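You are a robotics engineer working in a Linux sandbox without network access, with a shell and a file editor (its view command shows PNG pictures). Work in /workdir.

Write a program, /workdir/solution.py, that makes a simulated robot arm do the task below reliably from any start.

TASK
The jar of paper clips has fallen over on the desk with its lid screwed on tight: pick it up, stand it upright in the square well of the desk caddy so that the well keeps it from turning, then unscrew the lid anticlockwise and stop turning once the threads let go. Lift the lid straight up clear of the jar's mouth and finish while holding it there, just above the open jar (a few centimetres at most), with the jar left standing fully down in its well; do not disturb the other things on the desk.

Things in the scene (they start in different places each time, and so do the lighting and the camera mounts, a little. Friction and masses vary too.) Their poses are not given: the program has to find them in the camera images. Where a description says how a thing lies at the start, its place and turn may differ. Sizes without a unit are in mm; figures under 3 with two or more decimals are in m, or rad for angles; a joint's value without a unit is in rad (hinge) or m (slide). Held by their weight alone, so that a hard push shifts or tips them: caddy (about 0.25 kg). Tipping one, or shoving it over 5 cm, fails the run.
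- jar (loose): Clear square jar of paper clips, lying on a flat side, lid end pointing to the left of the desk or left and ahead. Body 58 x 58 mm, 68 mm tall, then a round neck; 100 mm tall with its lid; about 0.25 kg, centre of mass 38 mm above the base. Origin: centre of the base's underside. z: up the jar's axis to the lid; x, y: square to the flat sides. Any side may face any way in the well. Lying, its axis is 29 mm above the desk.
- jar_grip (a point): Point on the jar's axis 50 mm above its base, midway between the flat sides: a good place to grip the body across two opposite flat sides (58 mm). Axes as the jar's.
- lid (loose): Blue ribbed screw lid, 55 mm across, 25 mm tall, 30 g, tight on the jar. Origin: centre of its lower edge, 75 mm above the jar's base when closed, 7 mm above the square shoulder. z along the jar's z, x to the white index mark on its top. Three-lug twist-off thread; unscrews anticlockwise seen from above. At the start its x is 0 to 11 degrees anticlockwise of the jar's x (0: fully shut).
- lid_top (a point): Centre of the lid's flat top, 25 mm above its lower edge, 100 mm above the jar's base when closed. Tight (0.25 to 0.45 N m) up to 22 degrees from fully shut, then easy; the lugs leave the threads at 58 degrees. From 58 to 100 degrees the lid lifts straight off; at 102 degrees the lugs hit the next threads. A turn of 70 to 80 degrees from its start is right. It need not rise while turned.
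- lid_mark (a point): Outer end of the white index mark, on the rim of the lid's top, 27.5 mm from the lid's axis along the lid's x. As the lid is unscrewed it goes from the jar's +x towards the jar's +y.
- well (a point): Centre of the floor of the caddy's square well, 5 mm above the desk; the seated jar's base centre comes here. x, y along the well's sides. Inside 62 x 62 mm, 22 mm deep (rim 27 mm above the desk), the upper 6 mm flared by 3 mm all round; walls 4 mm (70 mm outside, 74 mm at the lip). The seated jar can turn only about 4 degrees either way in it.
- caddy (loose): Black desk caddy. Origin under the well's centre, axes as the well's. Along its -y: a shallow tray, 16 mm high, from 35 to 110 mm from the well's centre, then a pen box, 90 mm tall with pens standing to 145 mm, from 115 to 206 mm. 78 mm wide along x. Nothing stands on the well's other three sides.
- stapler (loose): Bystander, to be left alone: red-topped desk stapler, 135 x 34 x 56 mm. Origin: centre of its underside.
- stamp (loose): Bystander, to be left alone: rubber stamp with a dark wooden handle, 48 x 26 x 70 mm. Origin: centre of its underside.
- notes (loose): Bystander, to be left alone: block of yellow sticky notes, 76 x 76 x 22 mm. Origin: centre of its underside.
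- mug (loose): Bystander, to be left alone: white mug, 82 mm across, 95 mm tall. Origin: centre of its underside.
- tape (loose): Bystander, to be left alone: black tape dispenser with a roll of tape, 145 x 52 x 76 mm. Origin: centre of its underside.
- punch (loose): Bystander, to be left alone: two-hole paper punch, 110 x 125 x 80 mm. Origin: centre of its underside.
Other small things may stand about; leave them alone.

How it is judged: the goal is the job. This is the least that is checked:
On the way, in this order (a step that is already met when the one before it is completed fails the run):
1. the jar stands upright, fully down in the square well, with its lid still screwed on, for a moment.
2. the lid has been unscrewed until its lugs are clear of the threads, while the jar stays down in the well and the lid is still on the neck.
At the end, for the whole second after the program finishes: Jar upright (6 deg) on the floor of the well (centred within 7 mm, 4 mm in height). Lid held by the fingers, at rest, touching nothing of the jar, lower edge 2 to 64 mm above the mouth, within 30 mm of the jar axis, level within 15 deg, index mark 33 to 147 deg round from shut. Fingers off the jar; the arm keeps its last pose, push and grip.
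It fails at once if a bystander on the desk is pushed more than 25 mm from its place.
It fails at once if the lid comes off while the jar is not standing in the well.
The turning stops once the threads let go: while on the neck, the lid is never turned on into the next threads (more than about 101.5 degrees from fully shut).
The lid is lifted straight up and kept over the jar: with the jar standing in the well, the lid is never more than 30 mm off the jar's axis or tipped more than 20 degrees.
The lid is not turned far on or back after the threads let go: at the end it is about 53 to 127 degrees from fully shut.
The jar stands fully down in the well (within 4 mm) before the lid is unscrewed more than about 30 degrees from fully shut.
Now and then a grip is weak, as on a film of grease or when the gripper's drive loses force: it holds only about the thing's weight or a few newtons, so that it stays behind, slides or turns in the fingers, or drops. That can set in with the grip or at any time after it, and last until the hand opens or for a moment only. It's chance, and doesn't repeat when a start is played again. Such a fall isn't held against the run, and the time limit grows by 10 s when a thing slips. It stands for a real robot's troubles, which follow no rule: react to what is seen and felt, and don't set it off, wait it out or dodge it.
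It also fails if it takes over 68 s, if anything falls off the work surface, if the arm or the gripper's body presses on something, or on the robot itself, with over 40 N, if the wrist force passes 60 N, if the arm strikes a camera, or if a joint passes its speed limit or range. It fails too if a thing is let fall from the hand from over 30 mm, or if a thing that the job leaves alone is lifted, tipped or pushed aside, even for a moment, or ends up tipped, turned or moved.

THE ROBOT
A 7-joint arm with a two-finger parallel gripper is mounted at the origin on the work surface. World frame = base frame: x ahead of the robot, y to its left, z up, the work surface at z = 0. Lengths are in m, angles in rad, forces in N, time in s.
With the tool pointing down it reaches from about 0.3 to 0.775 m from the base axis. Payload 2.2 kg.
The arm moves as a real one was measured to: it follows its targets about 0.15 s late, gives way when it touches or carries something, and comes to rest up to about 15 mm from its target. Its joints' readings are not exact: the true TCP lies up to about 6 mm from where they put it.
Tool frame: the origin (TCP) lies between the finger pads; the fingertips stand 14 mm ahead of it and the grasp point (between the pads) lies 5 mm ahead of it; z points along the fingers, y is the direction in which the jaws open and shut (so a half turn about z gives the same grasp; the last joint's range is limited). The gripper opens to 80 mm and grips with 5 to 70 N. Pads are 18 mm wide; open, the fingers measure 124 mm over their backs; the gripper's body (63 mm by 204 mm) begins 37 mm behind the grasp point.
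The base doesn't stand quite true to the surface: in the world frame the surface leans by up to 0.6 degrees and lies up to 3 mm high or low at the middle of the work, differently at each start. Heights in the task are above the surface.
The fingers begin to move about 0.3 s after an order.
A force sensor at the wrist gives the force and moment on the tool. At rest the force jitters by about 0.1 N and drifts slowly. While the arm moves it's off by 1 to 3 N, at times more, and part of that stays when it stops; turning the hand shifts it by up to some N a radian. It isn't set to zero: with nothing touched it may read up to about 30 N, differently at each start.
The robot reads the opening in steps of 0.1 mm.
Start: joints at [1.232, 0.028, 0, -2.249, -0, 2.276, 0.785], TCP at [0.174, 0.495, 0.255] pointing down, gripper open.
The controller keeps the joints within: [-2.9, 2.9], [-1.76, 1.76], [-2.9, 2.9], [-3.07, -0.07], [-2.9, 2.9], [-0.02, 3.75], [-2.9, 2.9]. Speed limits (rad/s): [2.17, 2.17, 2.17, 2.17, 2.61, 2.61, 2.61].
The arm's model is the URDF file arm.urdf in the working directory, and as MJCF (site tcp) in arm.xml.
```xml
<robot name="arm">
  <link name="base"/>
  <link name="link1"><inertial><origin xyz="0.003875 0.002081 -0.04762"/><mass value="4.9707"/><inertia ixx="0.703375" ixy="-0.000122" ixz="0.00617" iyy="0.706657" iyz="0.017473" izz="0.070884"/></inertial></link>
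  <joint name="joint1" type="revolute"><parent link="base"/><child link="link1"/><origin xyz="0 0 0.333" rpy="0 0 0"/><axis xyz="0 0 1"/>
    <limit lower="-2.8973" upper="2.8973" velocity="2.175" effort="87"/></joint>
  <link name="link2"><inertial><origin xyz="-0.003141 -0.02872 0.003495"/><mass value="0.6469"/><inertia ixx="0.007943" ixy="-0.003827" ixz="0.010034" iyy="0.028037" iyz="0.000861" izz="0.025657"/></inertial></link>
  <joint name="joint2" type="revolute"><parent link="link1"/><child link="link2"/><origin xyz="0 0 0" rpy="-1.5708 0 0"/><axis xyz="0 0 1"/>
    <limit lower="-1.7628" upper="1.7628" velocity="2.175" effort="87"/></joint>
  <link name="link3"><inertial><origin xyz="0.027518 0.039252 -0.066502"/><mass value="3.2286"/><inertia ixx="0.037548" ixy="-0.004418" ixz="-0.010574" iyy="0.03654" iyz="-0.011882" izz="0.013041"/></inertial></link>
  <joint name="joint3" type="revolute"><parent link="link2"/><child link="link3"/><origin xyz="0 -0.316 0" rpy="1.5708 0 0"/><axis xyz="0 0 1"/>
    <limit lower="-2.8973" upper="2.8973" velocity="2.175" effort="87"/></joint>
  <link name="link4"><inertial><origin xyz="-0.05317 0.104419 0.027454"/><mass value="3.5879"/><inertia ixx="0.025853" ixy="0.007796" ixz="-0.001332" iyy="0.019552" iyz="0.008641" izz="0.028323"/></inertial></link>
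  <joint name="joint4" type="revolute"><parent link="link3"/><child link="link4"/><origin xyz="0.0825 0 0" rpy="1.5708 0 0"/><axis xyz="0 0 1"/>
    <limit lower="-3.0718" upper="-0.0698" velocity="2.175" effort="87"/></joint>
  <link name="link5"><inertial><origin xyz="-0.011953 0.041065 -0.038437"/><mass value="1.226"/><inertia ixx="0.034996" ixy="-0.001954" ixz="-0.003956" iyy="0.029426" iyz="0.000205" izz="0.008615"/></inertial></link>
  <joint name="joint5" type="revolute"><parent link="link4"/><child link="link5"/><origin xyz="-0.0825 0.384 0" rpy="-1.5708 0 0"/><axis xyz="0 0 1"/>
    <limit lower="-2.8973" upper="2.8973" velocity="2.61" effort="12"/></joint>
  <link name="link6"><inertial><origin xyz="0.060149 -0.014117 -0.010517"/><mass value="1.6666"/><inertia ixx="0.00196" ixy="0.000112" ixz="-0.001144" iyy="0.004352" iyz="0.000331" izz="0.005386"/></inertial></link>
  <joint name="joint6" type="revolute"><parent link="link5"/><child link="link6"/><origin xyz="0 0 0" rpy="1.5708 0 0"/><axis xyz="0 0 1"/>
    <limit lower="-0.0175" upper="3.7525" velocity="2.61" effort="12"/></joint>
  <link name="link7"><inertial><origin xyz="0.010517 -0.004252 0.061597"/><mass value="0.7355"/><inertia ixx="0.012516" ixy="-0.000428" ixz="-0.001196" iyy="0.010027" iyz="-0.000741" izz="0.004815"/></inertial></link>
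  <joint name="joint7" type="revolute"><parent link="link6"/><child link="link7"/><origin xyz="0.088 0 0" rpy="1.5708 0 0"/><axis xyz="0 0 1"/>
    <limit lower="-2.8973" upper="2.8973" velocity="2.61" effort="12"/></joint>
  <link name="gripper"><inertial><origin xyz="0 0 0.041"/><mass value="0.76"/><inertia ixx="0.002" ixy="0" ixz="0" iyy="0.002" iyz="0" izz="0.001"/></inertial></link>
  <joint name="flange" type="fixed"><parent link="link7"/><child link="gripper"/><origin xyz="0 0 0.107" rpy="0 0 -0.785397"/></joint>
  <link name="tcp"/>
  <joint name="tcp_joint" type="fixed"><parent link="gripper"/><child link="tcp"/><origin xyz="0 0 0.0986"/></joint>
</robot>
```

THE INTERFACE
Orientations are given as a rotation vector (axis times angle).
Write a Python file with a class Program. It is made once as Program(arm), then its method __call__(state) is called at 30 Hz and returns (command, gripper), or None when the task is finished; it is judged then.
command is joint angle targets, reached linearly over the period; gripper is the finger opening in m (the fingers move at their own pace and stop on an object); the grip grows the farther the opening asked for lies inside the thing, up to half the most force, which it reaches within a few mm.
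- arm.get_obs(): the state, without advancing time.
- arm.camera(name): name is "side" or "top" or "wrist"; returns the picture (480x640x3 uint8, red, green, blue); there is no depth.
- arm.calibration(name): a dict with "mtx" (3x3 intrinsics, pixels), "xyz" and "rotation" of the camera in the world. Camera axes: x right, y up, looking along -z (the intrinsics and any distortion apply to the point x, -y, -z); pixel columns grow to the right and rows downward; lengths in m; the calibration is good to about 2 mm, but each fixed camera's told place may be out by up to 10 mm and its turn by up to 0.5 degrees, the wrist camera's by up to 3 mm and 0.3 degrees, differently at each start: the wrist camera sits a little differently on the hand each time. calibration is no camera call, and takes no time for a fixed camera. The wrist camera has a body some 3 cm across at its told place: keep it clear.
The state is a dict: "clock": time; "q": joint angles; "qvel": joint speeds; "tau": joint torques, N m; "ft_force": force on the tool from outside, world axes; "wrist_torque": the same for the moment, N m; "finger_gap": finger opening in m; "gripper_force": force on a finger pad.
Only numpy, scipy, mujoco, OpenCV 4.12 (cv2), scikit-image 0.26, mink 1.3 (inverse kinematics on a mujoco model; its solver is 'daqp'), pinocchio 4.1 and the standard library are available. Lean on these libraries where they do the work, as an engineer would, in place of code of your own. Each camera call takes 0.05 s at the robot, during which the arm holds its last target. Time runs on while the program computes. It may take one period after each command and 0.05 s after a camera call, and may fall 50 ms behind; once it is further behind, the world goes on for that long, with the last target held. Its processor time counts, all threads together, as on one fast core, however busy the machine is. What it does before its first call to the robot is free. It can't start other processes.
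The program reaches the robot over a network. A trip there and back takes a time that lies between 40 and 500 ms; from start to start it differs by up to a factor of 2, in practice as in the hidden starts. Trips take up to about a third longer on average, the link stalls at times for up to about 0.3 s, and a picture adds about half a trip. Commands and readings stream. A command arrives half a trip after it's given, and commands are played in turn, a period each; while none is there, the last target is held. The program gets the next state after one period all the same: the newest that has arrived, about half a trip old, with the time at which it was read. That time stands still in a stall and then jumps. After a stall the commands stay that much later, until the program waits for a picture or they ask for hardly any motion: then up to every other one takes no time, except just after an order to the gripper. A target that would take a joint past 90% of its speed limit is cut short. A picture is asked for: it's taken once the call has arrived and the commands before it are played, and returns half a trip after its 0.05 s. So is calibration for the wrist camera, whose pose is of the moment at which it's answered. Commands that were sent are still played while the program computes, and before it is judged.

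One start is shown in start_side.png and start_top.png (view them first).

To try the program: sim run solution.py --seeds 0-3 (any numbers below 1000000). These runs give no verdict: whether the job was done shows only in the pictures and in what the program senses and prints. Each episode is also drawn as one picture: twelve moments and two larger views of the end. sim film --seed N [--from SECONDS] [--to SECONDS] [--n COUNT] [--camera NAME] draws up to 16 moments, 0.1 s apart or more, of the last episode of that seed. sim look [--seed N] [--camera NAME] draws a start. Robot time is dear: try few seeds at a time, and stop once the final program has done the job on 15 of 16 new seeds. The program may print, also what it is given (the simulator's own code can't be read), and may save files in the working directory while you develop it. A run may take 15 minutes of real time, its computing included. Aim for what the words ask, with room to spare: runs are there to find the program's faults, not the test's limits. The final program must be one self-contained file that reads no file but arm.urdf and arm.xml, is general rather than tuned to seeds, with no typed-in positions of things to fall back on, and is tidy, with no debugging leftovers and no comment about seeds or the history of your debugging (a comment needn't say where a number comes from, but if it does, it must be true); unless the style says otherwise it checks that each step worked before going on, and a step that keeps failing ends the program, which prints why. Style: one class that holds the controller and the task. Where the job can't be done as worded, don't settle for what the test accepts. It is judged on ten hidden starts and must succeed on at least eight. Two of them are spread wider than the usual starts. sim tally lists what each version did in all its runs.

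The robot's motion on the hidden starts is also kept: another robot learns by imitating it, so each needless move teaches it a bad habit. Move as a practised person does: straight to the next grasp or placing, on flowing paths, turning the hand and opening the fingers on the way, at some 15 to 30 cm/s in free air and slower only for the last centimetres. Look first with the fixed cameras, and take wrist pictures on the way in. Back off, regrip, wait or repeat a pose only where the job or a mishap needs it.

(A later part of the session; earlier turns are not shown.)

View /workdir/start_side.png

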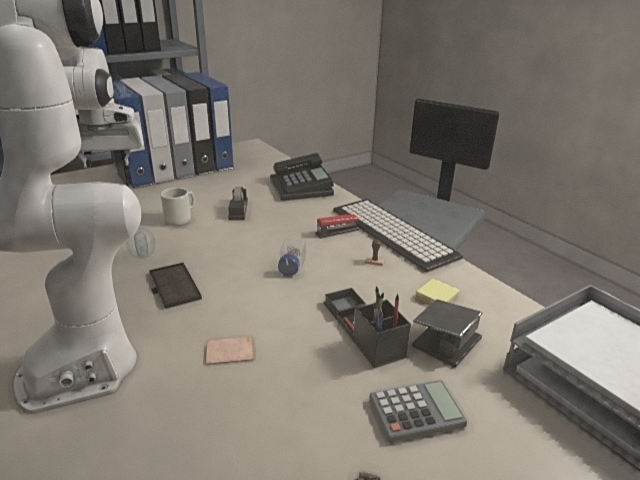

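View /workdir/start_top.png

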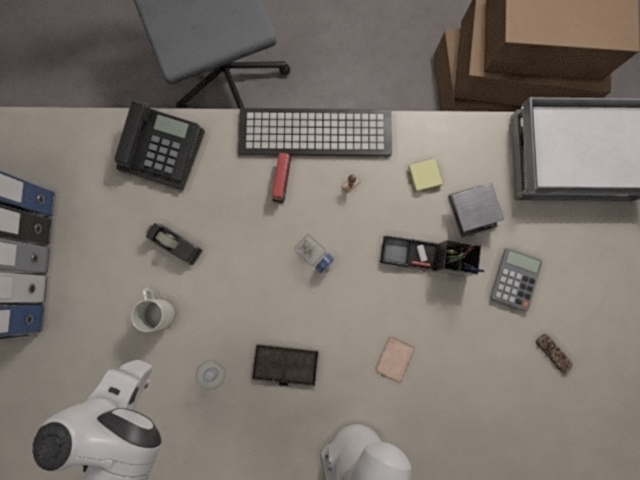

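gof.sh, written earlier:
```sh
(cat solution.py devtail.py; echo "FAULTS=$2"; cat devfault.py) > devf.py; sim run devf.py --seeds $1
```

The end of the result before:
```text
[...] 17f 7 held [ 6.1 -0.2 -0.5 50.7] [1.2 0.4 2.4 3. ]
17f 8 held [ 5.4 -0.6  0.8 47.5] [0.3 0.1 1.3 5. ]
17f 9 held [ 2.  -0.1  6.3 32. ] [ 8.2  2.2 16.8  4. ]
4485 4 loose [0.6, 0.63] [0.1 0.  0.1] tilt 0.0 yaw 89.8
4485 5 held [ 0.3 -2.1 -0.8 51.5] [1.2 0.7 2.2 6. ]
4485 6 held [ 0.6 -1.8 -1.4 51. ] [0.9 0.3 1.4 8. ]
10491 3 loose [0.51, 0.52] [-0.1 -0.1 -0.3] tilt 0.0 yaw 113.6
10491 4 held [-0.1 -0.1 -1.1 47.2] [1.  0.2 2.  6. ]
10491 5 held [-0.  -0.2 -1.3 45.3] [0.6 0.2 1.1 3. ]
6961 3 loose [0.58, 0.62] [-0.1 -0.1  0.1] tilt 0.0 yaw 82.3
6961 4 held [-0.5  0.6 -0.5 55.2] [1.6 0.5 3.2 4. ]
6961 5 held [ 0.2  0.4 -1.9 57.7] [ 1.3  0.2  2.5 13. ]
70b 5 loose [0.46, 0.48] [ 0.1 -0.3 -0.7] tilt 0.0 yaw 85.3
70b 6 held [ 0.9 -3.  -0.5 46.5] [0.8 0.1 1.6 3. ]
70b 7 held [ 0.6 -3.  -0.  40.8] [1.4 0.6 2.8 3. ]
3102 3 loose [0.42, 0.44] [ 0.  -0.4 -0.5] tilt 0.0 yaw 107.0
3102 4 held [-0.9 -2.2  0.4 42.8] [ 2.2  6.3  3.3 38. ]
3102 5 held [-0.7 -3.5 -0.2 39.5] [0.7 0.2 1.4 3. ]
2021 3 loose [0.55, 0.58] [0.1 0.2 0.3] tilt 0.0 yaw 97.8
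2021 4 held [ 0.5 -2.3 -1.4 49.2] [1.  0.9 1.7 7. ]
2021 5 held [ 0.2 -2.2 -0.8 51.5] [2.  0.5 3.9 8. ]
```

```bash
cd /workdir && sh gof.sh 20 "[('carry.follow',0.5,1.3,0.0001),('unscrew.follow',0,2.0,0.003)]"; sh gof.sh 21 "[('carry.follow',0,0.25,0.003),('lift_lid.follow',0,0.5,0.002)]"
```

```text
seed 20: ran (43.63 s, 3.23 s of it while the program computed)
  peaks (forces smoothed over 0.04 s; joint_speed as a share of its limit): {'wrist_N': 10.81, 'joint_speed': 0.7}
  printed:
    plan [490.  186.5  29. ] lean 45 roll 0 room 66 
    3.8 pic1 err [1.1 0.5 0.4] v 0.002
         jar   q 0.70 [492.2 197.2  31. ] tilt 89.9 yaw -5.5 inhand [-28.5  -8.2  59. ] lean 45.6 skew 0.7
    5.3 grip True 54.8 mm 35 N err [0.7 0.3 0.6]
    5.8 FAULT ('carry.follow', 0.5, 1.3, 0.0001)
    8.4 pic2 err [ 1.2  0.7 -0. ] v 0.001
         jar   q 0.21 [590.1  -1.2 134.2] tilt 21.1 yaw 118.8 inhand [ 0.7 -0.1  2.5] lean 65.6 skew -2.9
         jar   q 0.45 [589.5   0.  137.4] tilt 93.0 yaw -38.6 inhand [-0.6 -0.3 -0.7] lean 40.7 skew -13.4
    The jar has swung in the fingers.
    plan [549.5  80.   87.5] lean 45 roll 0 room 85 
    13.5 pic3 err [ 1.4  0.6 -1.3] v 0.001
         jar   q 0.13 [549.3  79.4  84.2] tilt 0.2 yaw 130.9 inhand [26.1 -1.9 66.3] lean 45.0 skew 0.1
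         jar   q 0.37 [566.4  75.7  33.5] tilt 82.8 yaw -179.4 inhand [ 53.7  11.2 110.4] lean -29.4 skew 31.9
    plan [566.4  75.7  33.5] lean 38 roll 0 room 19 
    15.8 pic4 err [-0.   0.5  0.3] v 0.012
         jar   q 0.45 [563.4  69.1  36.2] tilt 83.6 yaw 178.2 inhand [-16.9  -9.6  67.3] lean 37.4 skew -8.8
    17.4 grip True 56.5 mm 35 N err [-1.  -0.4 -0.4]
    19.6 pic5 err [ 0.8  0.7 -1.5] v 0.002
         jar   q 0.58 [592.3  -5.6 132.5] tilt 5.7 yaw 102.2 inhand [-1.8  1.2  6.4] lean 37.4 skew 5.6
         caddy q 0.47 [600.6 -18.5   0.6] tilt 1.2 yaw 17.1 
    23.2 pic6 err [ 1.3  0.7 -1.3] v 0.002
         jar   q 0.45 [600.5 -21.5  98.2] tilt 1.6 yaw 103.7 inhand [-1.  -2.2 26.5] lean 88.5 skew -1.1
         caddy q 0.64 [602.7 -24.   -0.7] tilt 0.4 yaw 16.6 
    The jar is not down in the well.
    plan [600.5 -21.5  98.2] lean 45 roll 0 room 41 
    24.7 pic7 err [ 1.4 -0.8 -0.1] v 0.013
         jar   q 0.43 [601.5 -23.5  97.9] tilt 1.7 yaw 106.0 inhand [24.8 -1.2 65.2] lean 45.3 skew 0.1
         jar   q 0.33 [601.8 -35.   93. ] tilt 8.2 yaw 65.9 inhand [20.6 -3.7 76.7] lean 51.8 skew -1.2
    26.6 grip True 56.8 mm 34 N err [0.7 0.1 0.3]
    27.9 pic8 err [ 1.2  0.6 -0.7] v 0.013
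         jar   q 0.57 [596.6   8.4 131.1] tilt 11.0 yaw 108.9 inhand [5.  1.2 0.9] lean 40.6 skew 9.9
         caddy q 0.60 [599.5 -22.8   4.9] tilt 0.8 yaw 18.4 
    31.9 pic9 err [ 1.2  0.4 -1. ] v 0.010
         jar   q 0.50 [597.8 -22.9  98.7] tilt 2.4 yaw 107.2 inhand [-0.  -1.7 30.6] lean 87.7 skew -1.5
         caddy q 0.74 [598.3 -24.    4.9] tilt 0.6 yaw 18.2 
         mark 101.7
    33.2 grip True 57.5 mm 35 N err [-0.4  0.4  0.1]
    33.2 FAULT ('unscrew.follow', 0, 2.0, 0.003)
    35.5 pic10 err [-0.2  0.1 -6.1] v 0.038
         lid   q 0.48 [598.9 -24.2  98.2] tilt 0.0 yaw -173.8 inhand [-1.1 -1.5 -5.6] lean 89.7 skew 0.3
         caddy q 0.86 [599.2 -25.3   6.9] tilt 0.5 yaw 18.4 
         mark None
    The lid did not turn with the fingers.
    37.4 pic11 err [ 1.7  0.4 -2.2] v 0.003
         jar   q 0.58 [596.4 -24.4  99.6] tilt 2.8 yaw 108.3 inhand [ 0.8 -3.6 29.9] lean 87.0 skew -0.7
         caddy q 0.83 [598.2 -26.2   3.1] tilt 0.2 yaw 17.9 
         lid   q 0.38 [596.5 -24.5  99.7] tilt 0.1 yaw 108.3 inhand [ 0.6 -3.6 29.8] lean 89.8 skew 0.1
         lid   q 0.45 [598.6 -26.6 101.1] tilt 19.6 yaw 108.7 inhand [-2.4 -3.6 28.4] lean 70.3 skew 19.3
         mark 106.3
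    38.8 grip True 57.1 mm 35 N err [-0.3  0.4 -0.4]
    40.8 pic12 err [ 0.1 -0.3 -0.8] v 0.004
         lid   q 0.40 [596.5 -24.7  99.4] tilt 0.0 yaw -174.6 inhand [ 0.   0.1 -0.5] lean 89.8 skew 0.0
         caddy q 0.86 [597.1 -24.9   5.6] tilt 0.5 yaw 19.0 
         mark 167.7
    42.2 pic13 err [ 0.5  0.1 -2.1] v 0.001
         body  q 0.91 [598.1 -24.2  98.7] tilt 2.6 yaw 108.3 inhand [-1.1  0.4 38.2] lean 87.4 skew 1.6
         body  q 0.23 [594.3 -24.6 137.4] tilt 2.9 yaw 108.8 inhand [ 2.8  0.5 -0.4] lean 87.2 skew 1.8
         lid   q 0.36 [596.9 -24.2 137.5] tilt 0.2 yaw -173.5 inhand [ 0.1  0.6 -0.5] lean 89.8 skew 0.0
    The lid is off and held above the jar.
    id 14949
seed 20 drawn, picture: /workdir/pics/film_21_20.png
1 run
seed 21: ran (35.26 s, 1.44 s of it while the program computed)
  peaks (forces smoothed over 0.04 s; joint_speed as a share of its limit): {'wrist_N': 7.74, 'joint_speed': 0.75}
  printed:
    plan [477.4 265.4  29. ] lean 45 roll 0 room 75 
    3.5 pic1 err [ 0.9 -0.1  0.9] v 0.001
         jar   q 0.79 [467.  252.2  27.6] tilt 90.3 yaw -128.5 inhand [-37.3  -7.6  55.4] lean 44.7 skew -2.4
    5.0 grip True 55.4 mm 35 N err [0.5 0.8 0.3]
    5.0 FAULT ('carry.follow', 0, 0.25, 0.003)
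    The jar slipped out of the fingers.
    plan [481.1 262.1  29. ] lean 45 roll 0 room 71 
    11.8 pic3 err [ 0.8 -0.   0.9] v 0.001
         jar   q 0.74 [471.6 249.2  27.3] tilt 90.4 yaw -128.7 inhand [-37.2  -6.7  56. ] lean 44.5 skew -1.1
    13.3 grip True 54.8 mm 35 N err [0.4 0.9 0.3]
    The jar slipped out of the fingers.
    plan [471.6 249.2  27.3] lean 45 roll 0 room 75 
    15.3 pic4 err [ 0.7  0.5 -1.1] v 0.016
         jar   q 0.63 [477.6 248.   29.5] tilt 90.0 yaw -21.1 inhand [-22.7   5.7  62.1] lean 45.2 skew 3.9
    17.1 grip True 54.8 mm 35 N err [0.4 0.8 0.3]
    19.3 pic5 err [2.2 0.5 0.1] v 0.002
         jar   q 0.86 [636.4  13.9 137.6] tilt 1.4 yaw 94.9 inhand [-0.3 -0.9 -1.1] lean 46.4 skew -0.0
         caddy q 0.63 [634.6 -28.9   4.6] tilt 1.0 yaw 4.3 
    23.0 pic6 err [ 1.5 -0.2 -0.7] v 0.021
         jar   q 0.56 [635.6 -28.8  95.8] tilt 1.7 yaw 94.1 inhand [-0.5 -1.7 33.6] lean 88.5 skew 1.0
         caddy q 0.78 [632.7 -29.4   3.4] tilt 0.7 yaw 4.3 
         mark 90.4
    24.4 grip True 55.3 mm 35 N err [-0.8  0.1  0.7]
    26.8 pic7 err [-0.9  0.2  0.1] v 0.002
         lid   q 0.40 [634.3 -29.5  95.6] tilt 0.0 yaw 172.2 inhand [ 0.1 -1.   0.3] lean 89.9 skew -0.1
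         caddy q 0.35 [633.8 -31.7   2.7] tilt 0.0 yaw 7.9 
         mark 164.5
    26.4 FAULT ('lift_lid.follow', 0, 0.5, 0.002)
    28.1 pic8 err [ 0.3 -0.4 -1.7] v 0.002
    The grip on the lid has given way.
    30.8 pic9 err [-0.3  0.2  0.4] v 0.004
         jar   q 0.61 [635.7 -28.8  96.1] tilt 2.2 yaw 94.1 inhand [-0.2  0.3 33. ] lean 87.8 skew 0.9
         caddy q 0.75 [633.8 -30.4   3.9] tilt 0.8 yaw 4.3 
         lid   q 0.50 [635.7 -29.   95.7] tilt 0.0 yaw 94.2 inhand [-0.4  0.4 33.5] lean 89.9 skew 0.1
         lid   q 0.53 [635.7 -27.8  96.1] tilt 12.7 yaw 94.1 inhand [ 0.8  0.3 33.1] lean 77.3 skew 0.4
         mark 166.5
    32.6 grip True 54.8 mm 35 N err [ 0.9 -0.4 -2.2]
    33.8 pic10 err [ 0.9 -0.1 -1.9] v 0.001
         body  q 0.83 [636.4 -28.9  97.6] tilt 1.8 yaw 94.2 inhand [ 0.   0.4 34.4] lean 88.5 skew 1.5
         body  q 0.25 [634.9 -32.  133.6] tilt 2.2 yaw 93.9 inhand [ 1.2 -3.2 -1.6] lean 88.1 skew 1.9
         lid   q 0.36 [635.  -29.8 136. ] tilt 0.3 yaw 171.3 inhand [ 1.4 -1.  -4. ] lean 89.7 skew -0.3
    The lid is off and held above the jar.
    id 8591
seed 21 drawn, picture: /workdir/pics/film_22_21.png
1 run
```

```bash
cd /workdir && cp d/run_14949.pkl d/run_20f.pkl; cp d/run_8591.pkl d/run_21f.pkl; python show.py 20f
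```

View /workdir/m.png

View /workdir/m2.png

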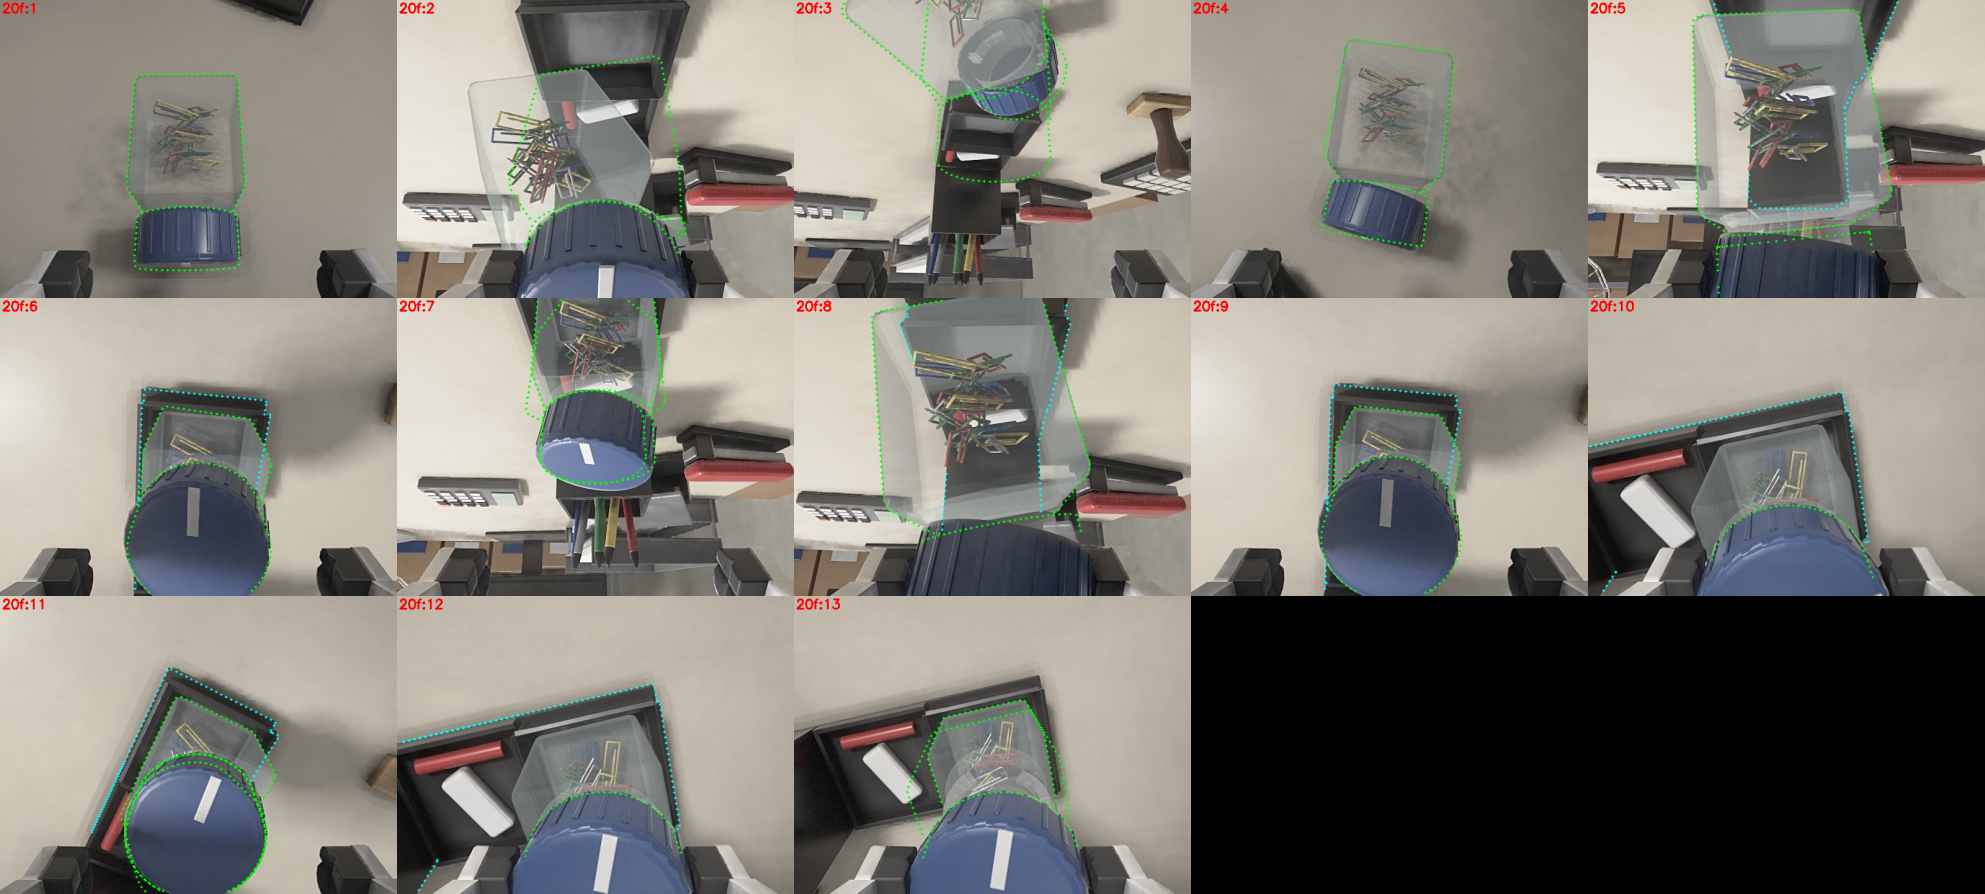

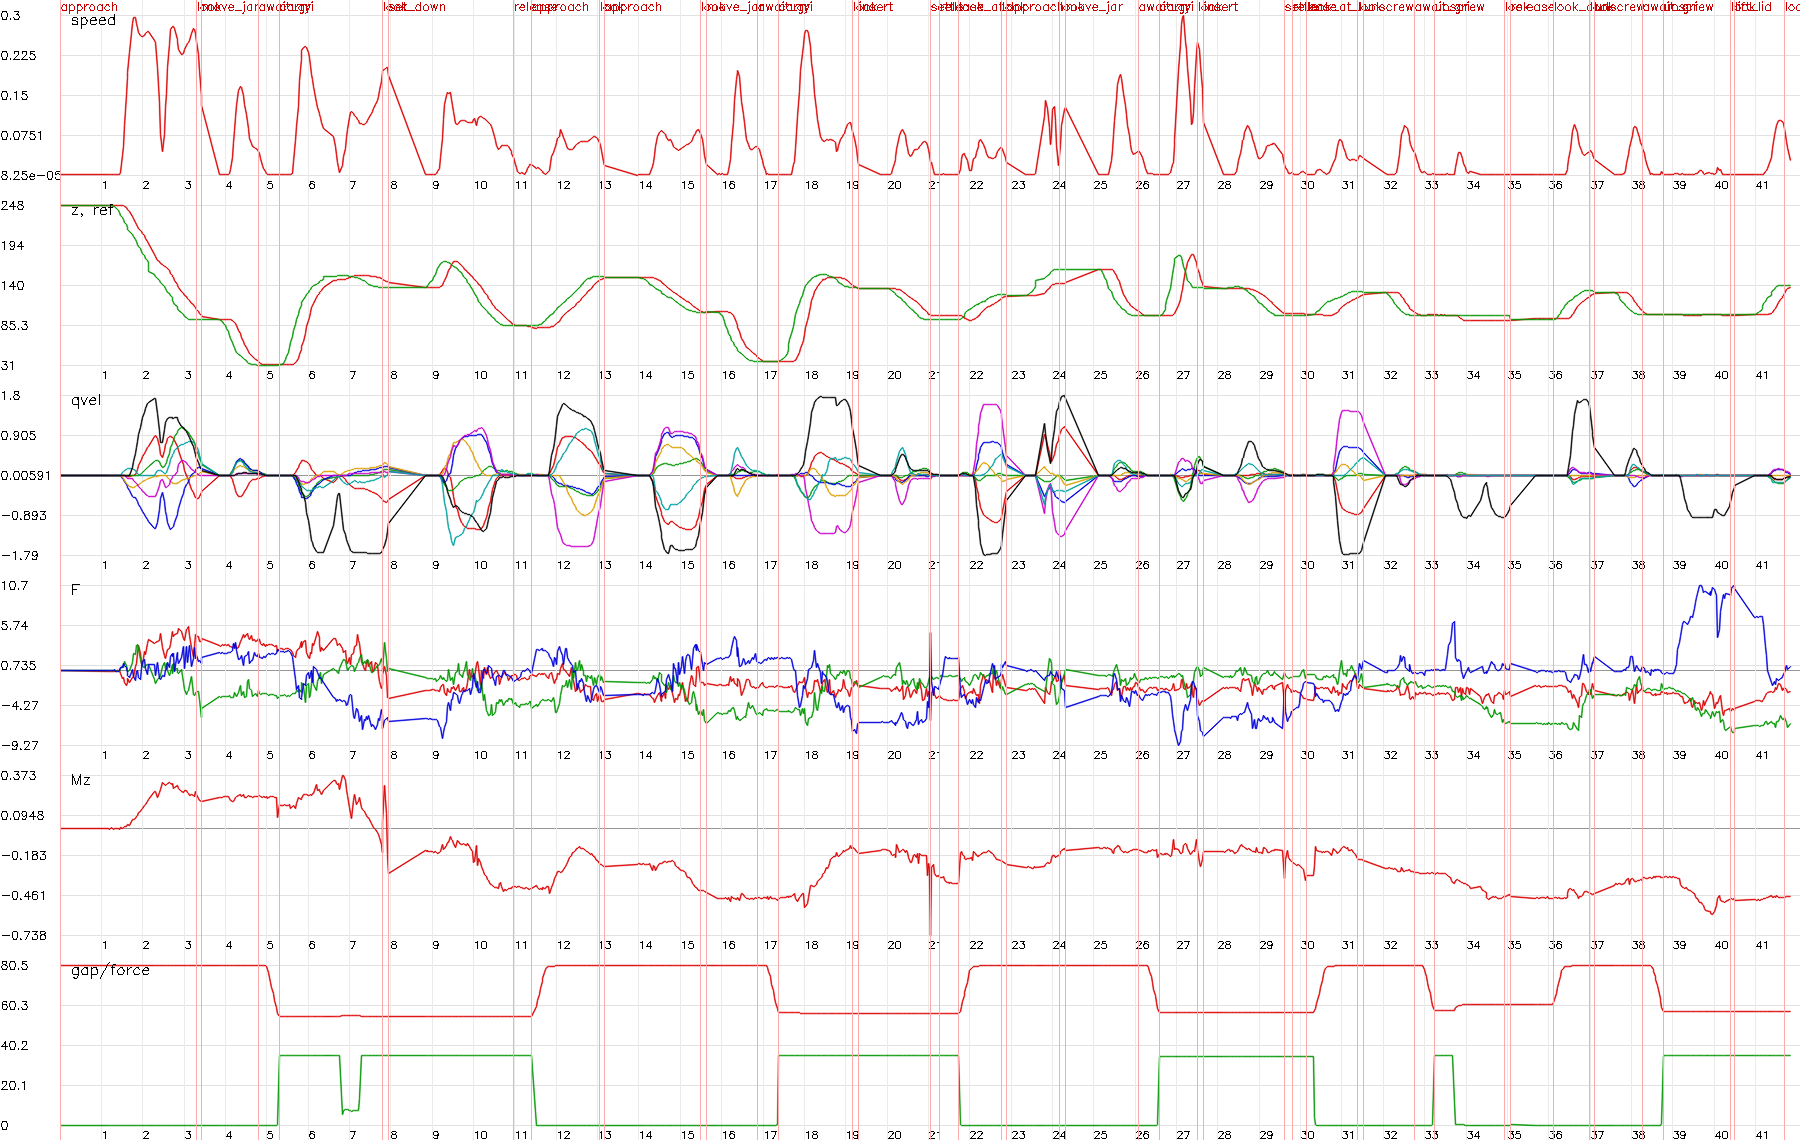

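```bash
cd /workdir && python show.py 21f; sim tally | tail -7
```

View /workdir/m2.png

View /workdir/m.png

```text
version 10, devf.py: 1 runs, on seeds 3; peak wrist force 24 N, highest fall 0 mm, largest shift of a thing to be left alone 0 mm
version 11, devf.py: 1 runs, on seeds 17; peak wrist force 5 N, highest fall 52 mm, largest shift of a thing to be left alone 0 mm
version 12, devf.py: 1 runs, on seeds 3; peak wrist force 27 N, highest fall 8 mm, largest shift of a thing to be left alone 0 mm
version 13, devf.py: 1 runs, on seeds 17; peak wrist force 8 N, highest fall 52 mm, largest shift of a thing to be left alone 0 mm
version 14, devf.py: 1 runs, on seeds 20; peak wrist force 11 N, highest fall 20 mm, largest shift of a thing to be left alone 0 mm
version 15, devf.py: 1 runs, on seeds 21; peak wrist force 8 N, highest fall 1 mm, largest shift of a thing to be left alone 0 mm
The program as it stands hasn't run.
```

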